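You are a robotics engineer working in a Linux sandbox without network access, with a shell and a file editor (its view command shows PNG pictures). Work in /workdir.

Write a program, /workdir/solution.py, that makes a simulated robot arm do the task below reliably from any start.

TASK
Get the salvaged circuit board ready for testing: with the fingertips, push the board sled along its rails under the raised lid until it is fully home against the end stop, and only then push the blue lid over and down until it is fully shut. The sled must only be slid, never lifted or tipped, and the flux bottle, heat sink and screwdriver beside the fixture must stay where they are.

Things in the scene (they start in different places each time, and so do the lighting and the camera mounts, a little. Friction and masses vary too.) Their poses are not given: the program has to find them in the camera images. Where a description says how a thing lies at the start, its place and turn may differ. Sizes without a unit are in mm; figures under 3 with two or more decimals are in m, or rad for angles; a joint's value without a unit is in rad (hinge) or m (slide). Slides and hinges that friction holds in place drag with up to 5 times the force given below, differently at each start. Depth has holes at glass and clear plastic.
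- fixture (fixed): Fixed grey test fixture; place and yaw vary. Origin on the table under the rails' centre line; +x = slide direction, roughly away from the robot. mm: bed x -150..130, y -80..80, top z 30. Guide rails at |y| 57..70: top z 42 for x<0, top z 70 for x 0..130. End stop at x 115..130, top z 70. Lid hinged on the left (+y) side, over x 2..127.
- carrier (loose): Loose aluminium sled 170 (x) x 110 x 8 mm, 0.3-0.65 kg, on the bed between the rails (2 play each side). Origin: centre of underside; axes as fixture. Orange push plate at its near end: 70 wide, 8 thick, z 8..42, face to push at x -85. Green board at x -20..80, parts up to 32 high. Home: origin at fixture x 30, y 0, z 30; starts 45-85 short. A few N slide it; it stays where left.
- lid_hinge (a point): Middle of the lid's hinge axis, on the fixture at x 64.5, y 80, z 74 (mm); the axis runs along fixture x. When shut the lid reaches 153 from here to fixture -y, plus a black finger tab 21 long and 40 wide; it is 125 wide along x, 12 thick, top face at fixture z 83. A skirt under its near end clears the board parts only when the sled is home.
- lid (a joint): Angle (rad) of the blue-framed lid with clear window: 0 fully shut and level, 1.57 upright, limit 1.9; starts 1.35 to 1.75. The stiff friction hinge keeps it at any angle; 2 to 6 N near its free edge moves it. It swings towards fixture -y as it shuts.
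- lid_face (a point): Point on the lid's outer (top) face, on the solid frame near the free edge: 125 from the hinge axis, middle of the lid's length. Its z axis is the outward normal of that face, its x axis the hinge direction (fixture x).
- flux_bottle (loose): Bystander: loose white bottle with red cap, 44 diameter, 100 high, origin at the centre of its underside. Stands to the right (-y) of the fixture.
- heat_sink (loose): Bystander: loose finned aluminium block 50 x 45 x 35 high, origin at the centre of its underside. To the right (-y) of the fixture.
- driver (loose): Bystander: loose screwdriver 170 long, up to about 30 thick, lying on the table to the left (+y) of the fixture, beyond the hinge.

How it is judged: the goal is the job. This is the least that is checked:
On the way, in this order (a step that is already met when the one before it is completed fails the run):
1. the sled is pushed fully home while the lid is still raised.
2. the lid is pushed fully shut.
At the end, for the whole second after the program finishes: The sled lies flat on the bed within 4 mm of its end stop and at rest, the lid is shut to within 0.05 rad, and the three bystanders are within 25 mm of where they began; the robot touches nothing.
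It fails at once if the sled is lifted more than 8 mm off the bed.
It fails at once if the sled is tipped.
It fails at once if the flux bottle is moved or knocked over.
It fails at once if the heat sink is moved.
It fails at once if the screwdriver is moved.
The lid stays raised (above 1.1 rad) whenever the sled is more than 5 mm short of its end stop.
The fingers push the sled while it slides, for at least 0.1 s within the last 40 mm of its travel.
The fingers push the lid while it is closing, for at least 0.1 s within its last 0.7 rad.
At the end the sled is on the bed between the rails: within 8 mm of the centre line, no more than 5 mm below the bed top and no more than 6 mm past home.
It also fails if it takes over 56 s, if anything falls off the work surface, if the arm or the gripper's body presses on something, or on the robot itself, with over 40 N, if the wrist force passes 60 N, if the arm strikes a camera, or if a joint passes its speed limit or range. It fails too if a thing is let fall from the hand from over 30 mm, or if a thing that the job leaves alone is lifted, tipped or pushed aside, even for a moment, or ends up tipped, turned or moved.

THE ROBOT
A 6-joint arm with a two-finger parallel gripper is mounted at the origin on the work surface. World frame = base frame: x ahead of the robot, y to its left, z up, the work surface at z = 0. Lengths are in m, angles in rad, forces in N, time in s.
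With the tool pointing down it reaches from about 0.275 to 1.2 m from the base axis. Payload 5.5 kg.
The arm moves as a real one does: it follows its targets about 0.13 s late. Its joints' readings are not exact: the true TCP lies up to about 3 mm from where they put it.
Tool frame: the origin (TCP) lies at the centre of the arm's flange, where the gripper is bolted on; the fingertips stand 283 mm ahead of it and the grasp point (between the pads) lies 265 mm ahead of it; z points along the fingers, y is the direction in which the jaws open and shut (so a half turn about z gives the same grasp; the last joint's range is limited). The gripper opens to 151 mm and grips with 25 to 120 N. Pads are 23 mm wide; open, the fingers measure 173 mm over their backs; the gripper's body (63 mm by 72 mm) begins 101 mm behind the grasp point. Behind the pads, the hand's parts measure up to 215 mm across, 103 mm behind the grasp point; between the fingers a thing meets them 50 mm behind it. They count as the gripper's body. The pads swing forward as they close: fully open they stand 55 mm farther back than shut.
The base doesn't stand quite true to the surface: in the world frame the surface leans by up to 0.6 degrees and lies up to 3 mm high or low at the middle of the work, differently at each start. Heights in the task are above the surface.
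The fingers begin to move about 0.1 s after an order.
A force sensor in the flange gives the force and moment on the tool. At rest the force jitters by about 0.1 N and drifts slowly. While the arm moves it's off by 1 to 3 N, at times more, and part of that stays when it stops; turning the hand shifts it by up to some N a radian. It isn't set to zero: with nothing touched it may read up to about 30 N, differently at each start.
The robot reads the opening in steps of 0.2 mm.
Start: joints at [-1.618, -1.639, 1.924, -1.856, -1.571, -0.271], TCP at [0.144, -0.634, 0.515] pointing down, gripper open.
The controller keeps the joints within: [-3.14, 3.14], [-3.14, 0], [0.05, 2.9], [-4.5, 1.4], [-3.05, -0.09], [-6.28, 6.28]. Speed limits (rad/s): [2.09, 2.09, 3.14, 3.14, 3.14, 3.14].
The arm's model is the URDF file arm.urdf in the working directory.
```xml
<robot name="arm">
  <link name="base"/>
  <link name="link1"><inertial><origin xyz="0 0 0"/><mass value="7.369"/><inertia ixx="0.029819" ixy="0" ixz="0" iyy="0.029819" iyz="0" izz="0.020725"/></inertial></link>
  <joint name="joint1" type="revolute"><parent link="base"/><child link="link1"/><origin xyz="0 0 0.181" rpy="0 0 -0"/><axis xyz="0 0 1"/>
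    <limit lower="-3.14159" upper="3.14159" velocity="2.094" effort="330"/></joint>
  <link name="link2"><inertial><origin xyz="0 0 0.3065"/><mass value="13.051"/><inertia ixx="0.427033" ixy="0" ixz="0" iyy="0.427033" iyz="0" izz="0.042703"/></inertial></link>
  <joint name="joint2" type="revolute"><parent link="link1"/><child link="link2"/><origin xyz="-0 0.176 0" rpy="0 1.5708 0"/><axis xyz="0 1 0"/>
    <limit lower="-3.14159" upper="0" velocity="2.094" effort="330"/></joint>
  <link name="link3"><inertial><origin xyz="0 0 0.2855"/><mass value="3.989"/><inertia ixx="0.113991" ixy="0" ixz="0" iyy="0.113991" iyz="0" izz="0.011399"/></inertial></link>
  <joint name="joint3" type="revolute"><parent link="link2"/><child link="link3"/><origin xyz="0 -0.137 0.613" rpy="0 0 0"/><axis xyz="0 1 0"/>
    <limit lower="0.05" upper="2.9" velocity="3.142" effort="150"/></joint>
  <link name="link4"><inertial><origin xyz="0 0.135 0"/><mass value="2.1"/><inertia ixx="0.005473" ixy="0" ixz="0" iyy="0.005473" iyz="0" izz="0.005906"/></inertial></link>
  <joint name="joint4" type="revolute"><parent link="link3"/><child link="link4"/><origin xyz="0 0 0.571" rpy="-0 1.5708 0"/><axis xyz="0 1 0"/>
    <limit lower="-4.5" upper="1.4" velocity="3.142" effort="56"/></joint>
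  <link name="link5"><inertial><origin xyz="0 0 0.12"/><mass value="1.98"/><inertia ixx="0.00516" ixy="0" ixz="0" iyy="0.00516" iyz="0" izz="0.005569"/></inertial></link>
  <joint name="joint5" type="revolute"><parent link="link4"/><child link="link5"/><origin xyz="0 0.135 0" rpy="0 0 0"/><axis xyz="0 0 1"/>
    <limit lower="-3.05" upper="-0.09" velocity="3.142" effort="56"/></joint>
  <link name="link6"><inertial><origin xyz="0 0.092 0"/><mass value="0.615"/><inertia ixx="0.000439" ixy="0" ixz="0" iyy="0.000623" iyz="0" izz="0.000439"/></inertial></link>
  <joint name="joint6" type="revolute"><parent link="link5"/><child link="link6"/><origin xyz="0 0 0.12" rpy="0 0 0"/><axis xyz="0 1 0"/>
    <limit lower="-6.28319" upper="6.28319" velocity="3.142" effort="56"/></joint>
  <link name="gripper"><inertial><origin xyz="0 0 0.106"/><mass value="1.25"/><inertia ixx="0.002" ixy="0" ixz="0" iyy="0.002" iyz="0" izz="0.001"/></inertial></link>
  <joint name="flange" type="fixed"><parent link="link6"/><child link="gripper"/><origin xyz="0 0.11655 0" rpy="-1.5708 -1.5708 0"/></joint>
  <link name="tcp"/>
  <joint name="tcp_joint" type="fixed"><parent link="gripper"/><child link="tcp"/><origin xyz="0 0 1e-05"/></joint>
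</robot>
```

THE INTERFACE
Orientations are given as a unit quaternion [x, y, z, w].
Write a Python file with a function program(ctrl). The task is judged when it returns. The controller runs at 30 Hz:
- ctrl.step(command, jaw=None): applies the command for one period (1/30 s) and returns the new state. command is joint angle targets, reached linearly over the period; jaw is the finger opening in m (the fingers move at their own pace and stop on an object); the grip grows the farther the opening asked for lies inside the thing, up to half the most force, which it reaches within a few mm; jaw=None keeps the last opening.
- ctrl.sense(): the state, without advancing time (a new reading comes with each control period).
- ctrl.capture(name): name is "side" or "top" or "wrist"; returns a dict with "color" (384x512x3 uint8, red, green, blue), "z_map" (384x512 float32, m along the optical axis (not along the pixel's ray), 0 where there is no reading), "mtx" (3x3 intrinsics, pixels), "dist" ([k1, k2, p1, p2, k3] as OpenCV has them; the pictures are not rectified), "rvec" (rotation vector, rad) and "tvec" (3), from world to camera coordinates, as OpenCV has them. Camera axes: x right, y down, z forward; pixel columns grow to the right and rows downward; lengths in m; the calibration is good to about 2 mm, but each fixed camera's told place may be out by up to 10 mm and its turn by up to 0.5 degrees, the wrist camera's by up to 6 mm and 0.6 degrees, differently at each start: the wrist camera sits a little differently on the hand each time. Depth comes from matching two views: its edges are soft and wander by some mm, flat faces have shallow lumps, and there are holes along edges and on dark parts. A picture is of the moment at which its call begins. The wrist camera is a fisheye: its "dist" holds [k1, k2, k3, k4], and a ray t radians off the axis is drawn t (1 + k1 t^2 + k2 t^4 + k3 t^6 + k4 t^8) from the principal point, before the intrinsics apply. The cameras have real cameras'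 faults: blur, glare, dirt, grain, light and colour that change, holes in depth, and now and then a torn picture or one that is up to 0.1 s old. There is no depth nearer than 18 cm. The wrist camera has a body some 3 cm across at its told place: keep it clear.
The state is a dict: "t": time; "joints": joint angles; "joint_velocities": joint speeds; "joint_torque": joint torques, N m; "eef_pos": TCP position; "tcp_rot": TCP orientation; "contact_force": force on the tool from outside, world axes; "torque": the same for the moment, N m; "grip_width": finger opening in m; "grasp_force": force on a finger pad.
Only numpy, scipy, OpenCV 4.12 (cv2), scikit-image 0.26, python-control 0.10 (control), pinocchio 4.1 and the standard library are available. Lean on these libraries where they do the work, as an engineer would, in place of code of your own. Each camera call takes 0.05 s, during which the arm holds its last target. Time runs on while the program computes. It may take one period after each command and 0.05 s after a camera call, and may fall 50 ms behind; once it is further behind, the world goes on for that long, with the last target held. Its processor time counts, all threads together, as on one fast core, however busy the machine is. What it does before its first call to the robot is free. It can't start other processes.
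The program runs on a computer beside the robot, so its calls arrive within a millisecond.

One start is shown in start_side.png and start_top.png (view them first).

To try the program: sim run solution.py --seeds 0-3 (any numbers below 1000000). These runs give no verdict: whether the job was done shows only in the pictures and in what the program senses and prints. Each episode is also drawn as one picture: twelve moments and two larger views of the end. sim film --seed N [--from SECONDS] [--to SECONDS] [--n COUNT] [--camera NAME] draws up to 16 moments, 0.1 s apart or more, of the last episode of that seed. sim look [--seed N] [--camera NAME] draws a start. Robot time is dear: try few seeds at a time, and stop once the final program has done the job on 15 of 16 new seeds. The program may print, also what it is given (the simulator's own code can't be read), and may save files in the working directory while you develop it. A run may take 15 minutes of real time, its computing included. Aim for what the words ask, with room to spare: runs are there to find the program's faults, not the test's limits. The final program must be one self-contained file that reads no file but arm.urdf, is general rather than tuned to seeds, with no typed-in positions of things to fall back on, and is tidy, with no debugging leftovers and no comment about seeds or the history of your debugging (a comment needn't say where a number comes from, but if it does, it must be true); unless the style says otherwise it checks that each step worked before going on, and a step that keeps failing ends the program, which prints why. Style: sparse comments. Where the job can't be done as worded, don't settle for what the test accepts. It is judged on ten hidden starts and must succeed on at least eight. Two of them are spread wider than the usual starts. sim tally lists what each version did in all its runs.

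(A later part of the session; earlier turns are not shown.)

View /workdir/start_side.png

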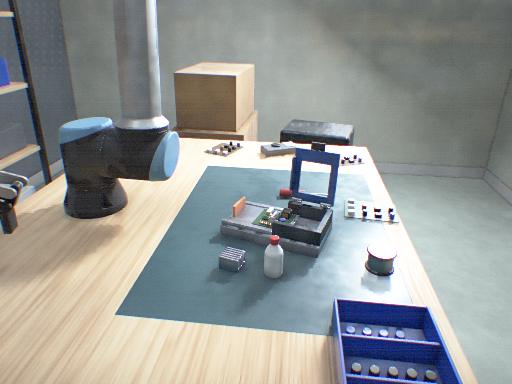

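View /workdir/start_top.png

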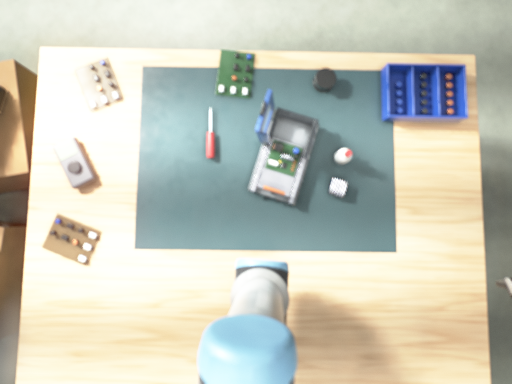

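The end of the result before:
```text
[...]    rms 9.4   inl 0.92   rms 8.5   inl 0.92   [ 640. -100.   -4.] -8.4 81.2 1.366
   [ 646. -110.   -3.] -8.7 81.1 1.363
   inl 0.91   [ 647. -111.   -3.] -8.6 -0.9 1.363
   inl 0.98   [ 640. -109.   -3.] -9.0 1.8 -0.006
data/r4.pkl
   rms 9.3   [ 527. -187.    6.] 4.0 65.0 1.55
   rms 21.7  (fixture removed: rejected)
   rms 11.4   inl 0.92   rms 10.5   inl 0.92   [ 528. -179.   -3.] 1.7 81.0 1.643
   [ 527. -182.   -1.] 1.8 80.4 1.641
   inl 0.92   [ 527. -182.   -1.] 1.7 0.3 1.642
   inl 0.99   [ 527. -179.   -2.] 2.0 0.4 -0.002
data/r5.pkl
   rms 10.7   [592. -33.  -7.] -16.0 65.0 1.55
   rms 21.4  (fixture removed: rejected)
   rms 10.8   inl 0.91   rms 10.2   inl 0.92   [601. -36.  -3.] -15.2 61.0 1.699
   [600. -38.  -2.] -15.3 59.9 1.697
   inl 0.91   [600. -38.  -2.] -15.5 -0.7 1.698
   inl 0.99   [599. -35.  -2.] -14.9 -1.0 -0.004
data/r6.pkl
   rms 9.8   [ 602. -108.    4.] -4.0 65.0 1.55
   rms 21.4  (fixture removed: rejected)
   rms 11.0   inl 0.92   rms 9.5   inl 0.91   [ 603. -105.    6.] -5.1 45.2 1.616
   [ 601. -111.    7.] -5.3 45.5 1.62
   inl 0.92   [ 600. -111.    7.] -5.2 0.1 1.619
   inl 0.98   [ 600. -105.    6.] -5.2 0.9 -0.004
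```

```bash
cd /workdir; cat solution.py dev/wrap.py > dev/fault.py; cat >> dev/fault.py <<'E'
_run=Push.run
def _short(self,arm,start,f):
    self.OVERTRAVEL=-0.009 if f==SEAT_FORCES[0] else 0.015
    _run(self,arm,start,f)
Push.run=_short
E
sim run dev/fault.py --seeds 7; sim film --seed 7 --from 29 --to 38 --n 12 --camera side
```

```text
seed 7: ran (52.62 s, 1.43 s of it while the program computed)
  peaks (forces smoothed over 0.04 s; joint_speed as a share of its limit): {'wrist_N': 21.83, 'joint_speed': 0.65}
  printed:
      fit [475.5  35.7   3. ] [  0.64  -0.8  -10.23] 71.1 1.665
      fit [471.1  34.    3.6] [  0.42  -0.15 -10.49] 71.9 1.667
    fixture at [0.473 0.035 0.003], sled 71 mm short of home, lid at 1.67 rad
    sled: push ended 8.9 mm short of the expected stop, at 1.7 N
      fit [471.4  34.    3.5] [  0.41  -0.15 -10.34] 6.5 1.666
    sled: seen 6.5 mm short of home, lid at 1.67 rad
    sled: push ended 0.8 mm short of the expected stop, at 12.4 N
      fit [471.5  33.6   3.5] [  0.41  -0.15 -10.22] 0.1 1.667
    sled: seen 0.1 mm short of home, lid at 1.67 rad
    lid: push ended 8.9 mm short of the expected stop, at 3.8 N
      fit [473.4  39.    3.4] [ 0.9  -0.38 -9.62] -0.2 0.074
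    lid: seen at 0.074 rad, sled -0.2 mm short of home
    lid: push ended -3.2 mm short of the expected stop, at 15.3 N
      fit [474.1  39.    3.4] [ 0.9  -0.38 -9.49] 0.5 -0.005
    lid: seen at -0.005 rad, sled 0.5 mm short of home
    done: the sled is home and the lid is shut
    data/r7.pkl
seed 7 drawn, picture: /workdir/pics/film_8_7.png
1 run
picture: /workdir/pics/part_0_7.png
```

View /workdir/pics/part_0_7.png

```bash
cd /workdir; cat solution.py; python3 -m pyflakes solution.py
```

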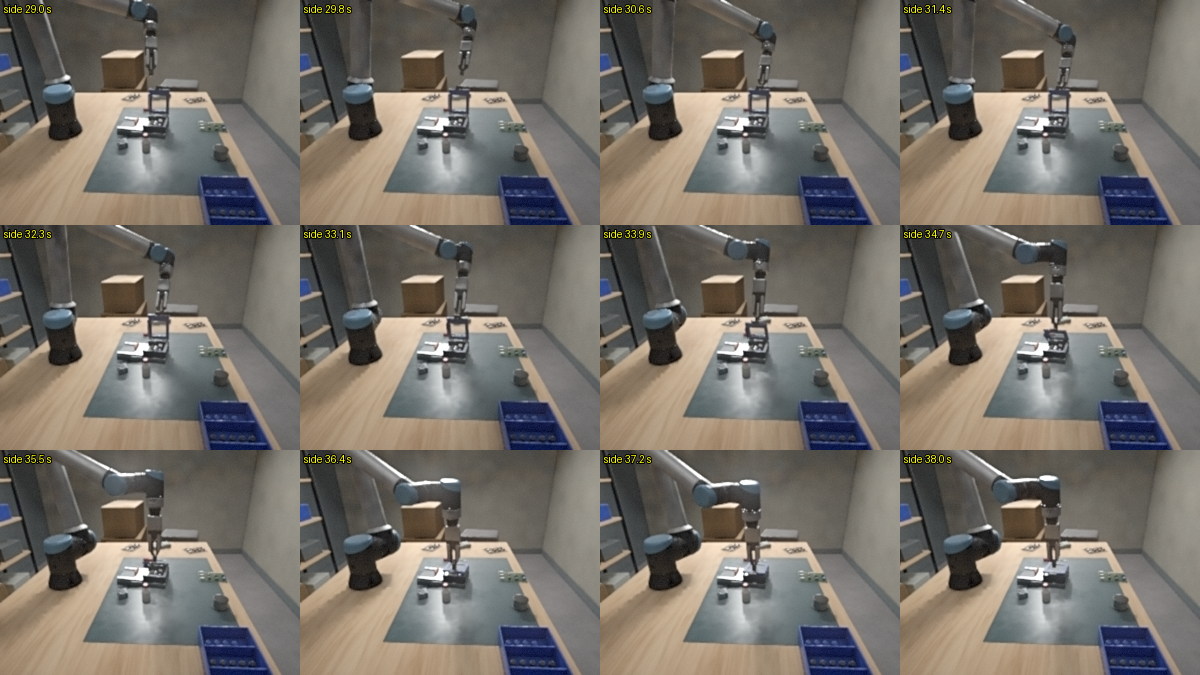

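```text
"""Push the board sled home along its rails, then push the fixture's lid shut.

Depth images are fitted with a box model of the fixture, sled and lid. Both pushes are made
with the shut fingertips, end on a rise in force, and are then checked with the wrist camera.
"""
from dataclasses import dataclass, replace

import cv2
import numpy as np
import pinocchio as pin
from scipy.optimize import least_squares
from scipy.spatial.transform import Rotation

DT = 1 / 30
LAST_ATTEMPT_TIME = 44.0


def boxes(*rows):
    """Rows of (x0, x1, y0, y1, z0, z1) in mm, as an array [box, axis, low/high] in m."""
    return np.array(rows, float).reshape(-1, 3, 2) / 1000


FIXTURE_BOXES = boxes((-150, 130, -80, 80, 0, 30), (115, 130, -70, 70, 0, 70),
                      (-150, 0, 57, 70, 0, 42), (-150, 0, -70, -57, 0, 42),
                      (0, 130, 57, 70, 0, 70), (0, 130, -70, -57, 0, 70))
SLED_BOXES = boxes((-85, 85, -55, 55, 0, 8), (-85, -77, -35, 35, 0, 42))
# Lid frame: origin on the hinge, axes as the fixture's when the lid is shut.
LID_BOXES = boxes((-62.5, 62.5, -153, 0, -3, 9), (-20, 20, -174, -153, 1, 9))
SLED_HOME = np.array([0.030, 0.0, 0.030])
PLATE_FACE_X = -0.085
HINGE = np.array([0.0645, 0.080, 0.074])
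LID_FACE_Z = 0.009

SEARCH_AREA = np.array([[0.20, 1.05], [-0.55, 0.55]])
CELL = 0.005

# The leading edge of the shut fingertips, in the tool frame: both pushes touch with it.
NOSE = pin.SE3(np.eye(3), np.array([0.0115, 0.0, 0.283]))
HOVER_Z = 0.31
SLED_PUSH_Z = 0.047
SLED_PUSH_LEAN = 0.07
LID_PUSH_RADIUS = 0.138
SEAT_FORCES = (6.0, 9.0, 12.0)

SLED_HOME_TOL = 0.003
SLED_MOVED_TOL = 0.005
LID_SHUT_TOL = 0.025
LID_RAISED = 1.15


class StepFailed(Exception):
    pass


def rot(axis, angle):
    return pin.utils.rotate(axis, float(angle))


def pose(position, rotation=np.eye(3)):
    return pin.SE3(rotation, np.array(position, float))


def to_local(frame, points):
    return (points - frame.translation) @ frame.rotation


def lid_frame(angle):
    return pose(HINGE, rot("x", -angle))


def sled_frame(gap):
    return pose(SLED_HOME - [gap, 0, 0])


# Perception

@dataclass
class Scene:
    frame: pin.SE3  # fixture to world
    gap: float      # how far the sled is short of home
    lid: float


def point_cloud(shot, fisheye):
    rows, cols = np.nonzero(shot["z_map"] > 0)
    mtx, dist = np.asarray(shot["mtx"], float), np.ravel(shot["dist"]).astype(float)
    if fisheye:
        rays = (np.c_[cols, rows] - mtx[:2, 2]) / np.diag(mtx)[:2]
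        radius = np.maximum(np.linalg.norm(rays, axis=1), 1e-9)
        angles = np.linspace(0, 1.2, 400)
        drawn = angles * np.polyval(np.r_[dist[::-1], 1], angles ** 2)
        rays *= (np.tan(np.interp(radius, drawn, angles, right=np.nan)) / radius)[:, None]
    else:
        rays = cv2.undistortPoints(np.c_[cols, rows].astype(float)[:, None], mtx, dist)[:, 0]
    points = np.c_[rays, np.ones(len(rays))] * shot["z_map"][rows, cols][:, None]
    points = (points - np.ravel(shot["tvec"])) @ Rotation.from_rotvec(np.ravel(shot["rvec"])).as_matrix()
    inside = np.all((points[:, :2] > SEARCH_AREA[:, 0]) & (points[:, :2] < SEARCH_AREA[:, 1]), axis=1)
    return points[inside & (points[:, 2] > -0.05) & (points[:, 2] < 0.27)]


def fit_table(points):
    """A frame close to the world frame whose xy plane is the work surface."""
    points = points[::4]
    design = np.c_[points[:, :2], np.ones(len(points))]
    plane = np.array([0, 0, np.median(points[:, 2])])
    for band in (0.02, 0.01, 0.005, 0.004):
        near = np.abs(design @ plane - points[:, 2]) < band
        plane = np.linalg.lstsq(design[near], points[near, 2], rcond=None)[0]
    return pose([0, 0, plane[2]], pin.exp3(np.array([plane[1], -plane[0], 0])))


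def search_scene(points):
    """Rough pose of the open fixture, by matching height maps. Sled and lid are taken at mid-range."""
    gap, lid = 0.065, 1.55
    table = fit_table(points)
    points = to_local(table, points)
    low = points[points[:, 2] < 0.09]
    grid = dict(bins=np.round(np.ptp(SEARCH_AREA, axis=1) / CELL).astype(int), range=SEARCH_AREA)
    count = np.histogram2d(low[:, 0], low[:, 1], **grid)[0]
    height = np.histogram2d(low[:, 0], low[:, 1], weights=low[:, 2], **grid)[0] / np.maximum(count, 1)
    height, seen = height.astype(np.float32), (count > 0).astype(np.float32)

    axis = np.arange(-42, 43) * CELL
    cells = np.stack(np.meshgrid(axis, axis, indexing="ij"), axis=-1)
    solids = np.vstack([FIXTURE_BOXES, SLED_BOXES[:1] + sled_frame(gap).translation[:, None]])

    def covered(xy, box, margin=0.0):
        return np.all((xy > box[:2, 0] - margin) & (xy < box[:2, 1] + margin), axis=-1)

    def correlate(image, kernel):
        return cv2.filter2D(image, -1, kernel.astype(np.float32), borderType=cv2.BORDER_CONSTANT)

    found = []
    for yaw in np.radians(np.arange(-60, 61, 4)):
        xy = cells @ rot("z", yaw)[:2, :2]
        model = np.max([covered(xy, box) * box[2, 1] for box in solids], axis=0)
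        window = covered(xy, FIXTURE_BOXES[0], 0.03)
        weight = correlate(seen, window)
        error = correlate(height ** 2, window) - 2 * correlate(height, model) + correlate(seen, model ** 2)
        error = np.where(weight > 0.5 * window.sum(), error / np.maximum(weight, 1), np.inf)
        cell = np.unravel_index(np.argmin(error), error.shape)
        found.append((error[cell], *(SEARCH_AREA[:, 0] + (np.array(cell) + 0.5) * CELL), yaw))
    error, x, y, yaw = min(found)
    if error > 0.018 ** 2:
        raise StepFailed("nothing in view is shaped like the fixture")
    return Scene(table * pose([x, y, 0], rot("z", yaw)), gap, lid)


def box_distance(points, solids):
    """Signed distance from each point to a union of boxes."""
    excess = np.abs(points.T[None] - solids.mean(axis=2)[..., None]) - np.diff(solids, axis=2) / 2
    outside = np.sqrt(np.sum(np.maximum(excess, 0) ** 2, axis=1))
    return np.min(outside + np.minimum(excess.max(axis=1), 0), axis=0)


def thin(points, count):
    return points[np.linspace(0, len(points) - 1, min(count, len(points))).astype(int)]


def measure_lid(points):
    """Lid angle, from points in the fixture frame."""
    x, y, z = points.T
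    clear_of_skirt = (x > 0.018) & (x < 0.135)
    clear_of_hinge = np.hypot(y - HINGE[1], z - HINGE[2]) > 0.06
    points = thin(points[clear_of_skirt & clear_of_hinge & (y > -0.10) & (y < 0.16) & (z > 0.076)], 400)

    def distance(angle):
        return box_distance(to_local(lid_frame(angle), points), LID_BOXES)

    if len(points) >= 20:
        start = min(np.arange(0, 1.95, 0.03), key=lambda angle: np.minimum(np.abs(distance(angle)), 0.006).sum())
        fit = least_squares(lambda p: distance(p[0]), [start], loss="cauchy", f_scale=0.002, max_nfev=15)
        if np.sum(np.abs(fit.fun) < 0.003) >= 20:
            return fit.x[0]
    raise StepFailed("the lid cannot be seen")


def measure_gap(points):
    """How far the sled is short of home, from the top of its push plate in the fixture frame."""
    x, y, z = points.T
    x = x[(x > -0.17) & (x < -0.035) & (np.abs(y) < 0.03) & (z > 0.064) & (z < 0.08)]
    if len(x) >= 12:
        x = x[np.abs(x - np.median(x)) < 0.008]
    if len(x) < 12:
        raise StepFailed("the push plate cannot be seen")
    return SLED_HOME[0] + SLED_BOXES[1, 0].mean() - x.mean()


def fit_scene(points, prior=None):
    """Fit the fixture, sled and lid to a cloud, starting from a prior scene or from a search."""
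    prior = prior or search_scene(points)
    table = fit_table(points)
    start = table.actInv(prior.frame)
    params = (*start.translation[:2], pin.rpy.matrixToRpy(start.rotation)[2])
    gap, lid = prior.gap, prior.lid

    def placed(p):
        return table * pose([p[0], p[1], 0], rot("z", p[2]))

    x, y, z = to_local(placed(params), points).T
    near = thin(points[(np.abs(x + 0.01) < 0.165) & (np.abs(y) < 0.105) & (z > 0.012) & (z < 0.09)], 2500)
    if len(near) < 500:
        raise StepFailed("the fixture is out of view")

    def distance(p):
        local = to_local(placed(p), near)
        return np.min([box_distance(local, FIXTURE_BOXES),
                       box_distance(to_local(sled_frame(gap), local), SLED_BOXES),
                       box_distance(to_local(lid_frame(lid), local), LID_BOXES)], axis=0)

    for scale in (0.006, 0.002):
        params = least_squares(distance, params, loss="cauchy", f_scale=scale, max_nfev=15,
                               x_scale=[1, 1, 8], ftol=1e-4).x
        local = to_local(placed(params), points)
        gap, lid = measure_gap(local), measure_lid(local)
    if np.mean(np.abs(distance(params)) < 0.004) < 0.55:
        raise StepFailed("the fixture model does not fit the depth image")
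    return Scene(placed(params), gap, lid)


def capture_cloud(ctrl, camera):
    """Median of three pictures, which outvotes a torn or stale one."""
    shots = [ctrl.capture(camera) for _ in range(3)]
    depth = np.median([shot["z_map"] for shot in shots], axis=0)
    points = point_cloud({**shots[-1], "z_map": depth}, fisheye=camera == "wrist")
    if len(points) < 2000:
        raise StepFailed(f"the {camera} camera gives too little depth")
    return points


def look(ctrl, cameras, interpret):
    """The first scene that can be made out, trying the cameras in turn."""
    for camera in cameras:
        try:
            return interpret(capture_cloud(ctrl, camera))
        except StepFailed as error:
            print(f"{camera} camera: {error}")
    raise StepFailed("the fixture cannot be made out")


# Motion

def profile(seconds):
    """Minimum-jerk progress from 0 to 1, one value per control period."""
    u = np.linspace(0, 1, round(seconds / DT) + 1)[1:]
    return u ** 3 * (10 - 15 * u + 6 * u ** 2)


def limited(vector, length):
    return vector * length / max(np.linalg.norm(vector), length)


def shifted(nose, shift):
    return pose(nose.translation + shift, nose.rotation)


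def at_hover(nose):
    return pose([*nose.translation[:2], HOVER_Z], nose.rotation)


def nose_pose(frame, position, yaw, lean=0.0):
    """Hand pointing down with its camera side facing `yaw`; `lean` swings the tips to that side."""
    return frame * pose(position, rot("z", yaw) @ rot("y", -lean) @ rot("x", np.pi))


class Arm:
    def __init__(self, ctrl):
        self.model = pin.buildModelFromUrdf("arm.urdf")
        self.data = self.model.createData()
        self.tcp = self.model.getFrameId("tcp")
        self.speed_limit = 0.65 * self.model.velocityLimit
        self.ctrl = ctrl
        self.state = ctrl.sense()
        self.q = np.array(self.state["joints"], float)

    def nose(self, q):
        pin.framesForwardKinematics(self.model, self.data, q)
        return self.data.oMf[self.tcp] * NOSE

    def solve(self, nose, q):
        goal = nose * NOSE.inverse()
        for _ in range(60):
            pin.framesForwardKinematics(self.model, self.data, q)
            error = pin.log6(self.data.oMf[self.tcp].actInv(goal)).vector
            if np.linalg.norm(error) < 1e-5:
                if np.min([q - self.model.lowerPositionLimit, self.model.upperPositionLimit - q]) > 0.03:
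                    return q
                break
            jacobian = pin.computeFrameJacobian(self.model, self.data, q, self.tcp, pin.LOCAL)
            step = np.linalg.solve(jacobian.T @ jacobian + 1e-6 * np.eye(6), jacobian.T @ error)
            q = q + step * min(1.0, 0.3 / np.abs(step).max())
        raise StepFailed(f"the arm cannot reach {nose.translation.round(3)}")

    def force(self):
        return np.array(self.state["contact_force"])

    def command(self, q):
        if np.any(np.abs(q - self.q) > 0.85 * self.model.velocityLimit * DT):
            raise StepFailed("the motion would be too fast for a joint")
        self.q = q
        self.state = self.ctrl.step(q, 0.0)

    def place(self, nose):
        self.command(self.solve(nose, self.q))

    def hold(self, seconds):
        """Stand still and return the force reading at the end."""
        forces = []
        for _ in range(round(seconds / DT)):
            self.command(self.q)
            forces.append(self.force())
        return np.mean(forces[-3:], axis=0)

    def swing(self, nose):
        """Joint-space move, for use above everything on the table."""
        bearing = np.arctan2(nose.translation[1], nose.translation[0]) - 0.3
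        yaw = np.arctan2(nose.rotation[1, 0], nose.rotation[0, 0])
        roll = (bearing - yaw + 2.0) % (2 * np.pi) - 2.0  # leaves joint 6 room for every later turn
        start, goal = self.q, self.solve(nose, np.array([bearing, -1.7, 1.9, -1.7, -1.57, roll]))
        seconds = 0.3 + 1.875 * np.max(np.abs(goal - start) / self.speed_limit)
        for u in profile(seconds):
            self.command(start + (goal - start) * u)

    def line(self, nose, seconds):
        start = self.nose(self.q)
        shift = nose.translation - start.translation
        turn = pin.log3(start.rotation.T @ nose.rotation)
        path = [self.q]
        for u in profile(seconds):
            path.append(self.solve(pose(start.translation + u * shift, start.rotation @ pin.exp3(u * turn)), path[-1]))
        return np.array(path)

    def move(self, nose, speed=0.25, guard=None):
        """Straight move of the fingertips. It is undone if the force changes by `guard`."""
        start, rest = self.nose(self.q), self.force()
        seconds = 0.35 + max(np.linalg.norm(nose.translation - start.translation) / speed,
                             np.linalg.norm(pin.log3(start.rotation.T @ nose.rotation)))
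        path = self.line(nose, seconds)
        excess = np.max(np.abs(np.diff(path, axis=0)) / (self.speed_limit * DT))
        if excess > 1:
            path = self.line(nose, seconds * excess)
        for q in path[1:]:
            self.command(q)
            if guard and np.linalg.norm(self.force() - rest) > guard:
                self.move(start, speed)
                raise StepFailed("the hand met something on its way in")


class Push:
    """A push along a path that ends at a hard stop.

    `path(s)` gives the nose pose, and the outward normal of the pushed face, at a distance s
    short of the stop.
    """
    ACCELERATION = 0.08
    CREEP_ZONE = 0.012
    CREEP_SPEED = 0.004
    OVERTRAVEL = 0.015
    SHEAR_DEADBAND = 6.0
    SHEAR_GAIN = 0.00025  # m/s per N
    MAX_YIELD = 0.006

    def __init__(self, name, path, speed, max_force):
        self.name, self.path, self.speed, self.max_force = name, path, speed, max_force
        self.drag = None

    def run(self, arm, start, seat_force):
        """Push until the load is `seat_force` above the drag, then back off the face."""
        rest = arm.hold(0.4)
        s, speed, give, loads = start, 0.0, np.zeros(3), []
        while s > -self.OVERTRAVEL:
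            braking = np.sqrt(2 * self.ACCELERATION * max(s - self.CREEP_ZONE, 0))
            speed = min(speed + self.ACCELERATION * DT, self.speed, max(braking, self.CREEP_SPEED))
            s -= speed * DT
            nose, normal = self.path(s)
            give -= normal * (give @ normal)
            nose = shifted(nose, give)
            arm.place(nose)

            force = arm.force() - rest
            load = force @ normal
            if np.linalg.norm(force) > self.max_force:
                break
            if s > self.CREEP_ZONE:
                loads.append(load)
            elif self.drag is None:
                self.drag = max(np.median(loads[-15:]), 0.0)
            elif load > self.drag + seat_force:
                break

            # Yielding along the face keeps fingertip friction from adding to the wrist load.
            shear = force - load * normal
            give = limited(give + (shear - limited(shear, self.SHEAR_DEADBAND)) * self.SHEAR_GAIN * DT, self.MAX_YIELD)
        print(f"{self.name}: push ended {1000 * s:.1f} mm short of the expected stop, at {load:.1f} N")
        arm.move(shifted(nose, 0.02 * normal), speed=0.06)
        arm.move(at_hover(shifted(nose, 0.04 * normal)))


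# The job

def observe(arm, scene, yaw, search=False):
    """Fit the scene from above, with the hand set back so that it does not hide the fixture."""
    position = np.array([-0.01, -0.03, HOVER_Z]) - rot("z", yaw) @ [0.09, 0, 0]
    arm.swing(nose_pose(scene.frame, position, yaw))
    arm.hold(0.4)
    return look(arm.ctrl, ["wrist"] * 3, lambda points: fit_scene(points, None if search else scene))


def survey(arm):
    """Averaging two wrist views half a turn apart cancels the camera's sideways mounting error."""
    rough = look(arm.ctrl, ["top", "side", "top"], search_scene)
    far = observe(arm, rough, np.pi, search=True)
    near = observe(arm, far, 0.0, search=True)
    if np.linalg.norm(pin.log6(far.frame.actInv(near.frame)).vector * [1, 1, 1, 0.5, 0.5, 0.5]) > 0.04:
        raise StepFailed("two views disagree about where the fixture is")
    return Scene(pin.SE3.Interpolate(far.frame, near.frame, 0.5), (far.gap + near.gap) / 2, (far.lid + near.lid) / 2)


def seat_forces(arm):
    """One force for each attempt at a push, for as long as there is time for an attempt."""
    for force in SEAT_FORCES:
        if arm.state["t"] > LAST_ATTEMPT_TIME:
            raise StepFailed("there is no time for another push")
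        yield force


def push_sled_home(arm, scene):
    def path(s):
        position = [SLED_HOME[0] + PLATE_FACE_X - s, 0, SLED_PUSH_Z]
        return nose_pose(scene.frame, position, 0.0, SLED_PUSH_LEAN), -scene.frame.rotation[:, 0]

    push = Push("sled", path, speed=0.035, max_force=30.0)
    for seat_force in seat_forces(arm):
        if scene.lid < LID_RAISED:
            raise StepFailed(f"the lid is not raised ({scene.lid:.2f} rad)")
        start = max(scene.gap, 0) + 0.018
        ready, _ = path(start)
        arm.move(at_hover(ready))
        arm.move(ready, speed=0.18, guard=15.0)
        push.run(arm, start, seat_force)
        seen = observe(arm, scene, 0.0)
        scene = replace(seen, frame=scene.frame)
        print(f"sled: seen {1000 * scene.gap:.1f} mm short of home, lid at {scene.lid:.2f} rad")
        if scene.gap < SLED_HOME_TOL:
            return scene
    raise StepFailed("the sled will not go home")


def push_lid_shut(arm, scene):
    def path(s):
        angle = s / LID_PUSH_RADIUS
        lid = lid_frame(angle)
        contact = lid.act(np.array([0, -LID_PUSH_RADIUS, LID_FACE_Z]))
        # The hand leans towards the lid's free edge throughout, so only the nose touches.
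        lean = 0.55 * angle - 0.15
        return nose_pose(scene.frame, contact, -np.pi / 2, lean), scene.frame.rotation @ lid.rotation[:, 2]

    push = Push("lid", path, speed=0.05, max_force=48.0)
    for seat_force in seat_forces(arm):
        start = max(scene.lid, 0) * LID_PUSH_RADIUS + 0.025
        ready, normal = path(start)
        arm.move(at_hover(shifted(ready, 0.03 * normal)))
        arm.move(ready, speed=0.18, guard=15.0)
        push.run(arm, start, seat_force)
        seen = observe(arm, replace(scene, lid=0.0), -np.pi / 2)
        scene = replace(seen, frame=scene.frame)
        print(f"lid: seen at {scene.lid:.3f} rad, sled {1000 * scene.gap:.1f} mm short of home")
        if scene.lid < LID_SHUT_TOL:
            return scene
    raise StepFailed("the lid will not shut")


def program(ctrl):
    arm = Arm(ctrl)
    try:
        scene = survey(arm)
        print(f"fixture at {scene.frame.translation.round(3)}, sled {1000 * scene.gap:.0f} mm short of home, "
              f"lid at {scene.lid:.2f} rad")
        scene = push_sled_home(arm, scene)
        scene = push_lid_shut(arm, scene)
        if scene.gap > SLED_MOVED_TOL:
            raise StepFailed("the lid is shut but the sled no longer looks home")
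        print("done: the sled is home and the lid is shut")
    except StepFailed as error:
        print(f"stopped: {error}")
```

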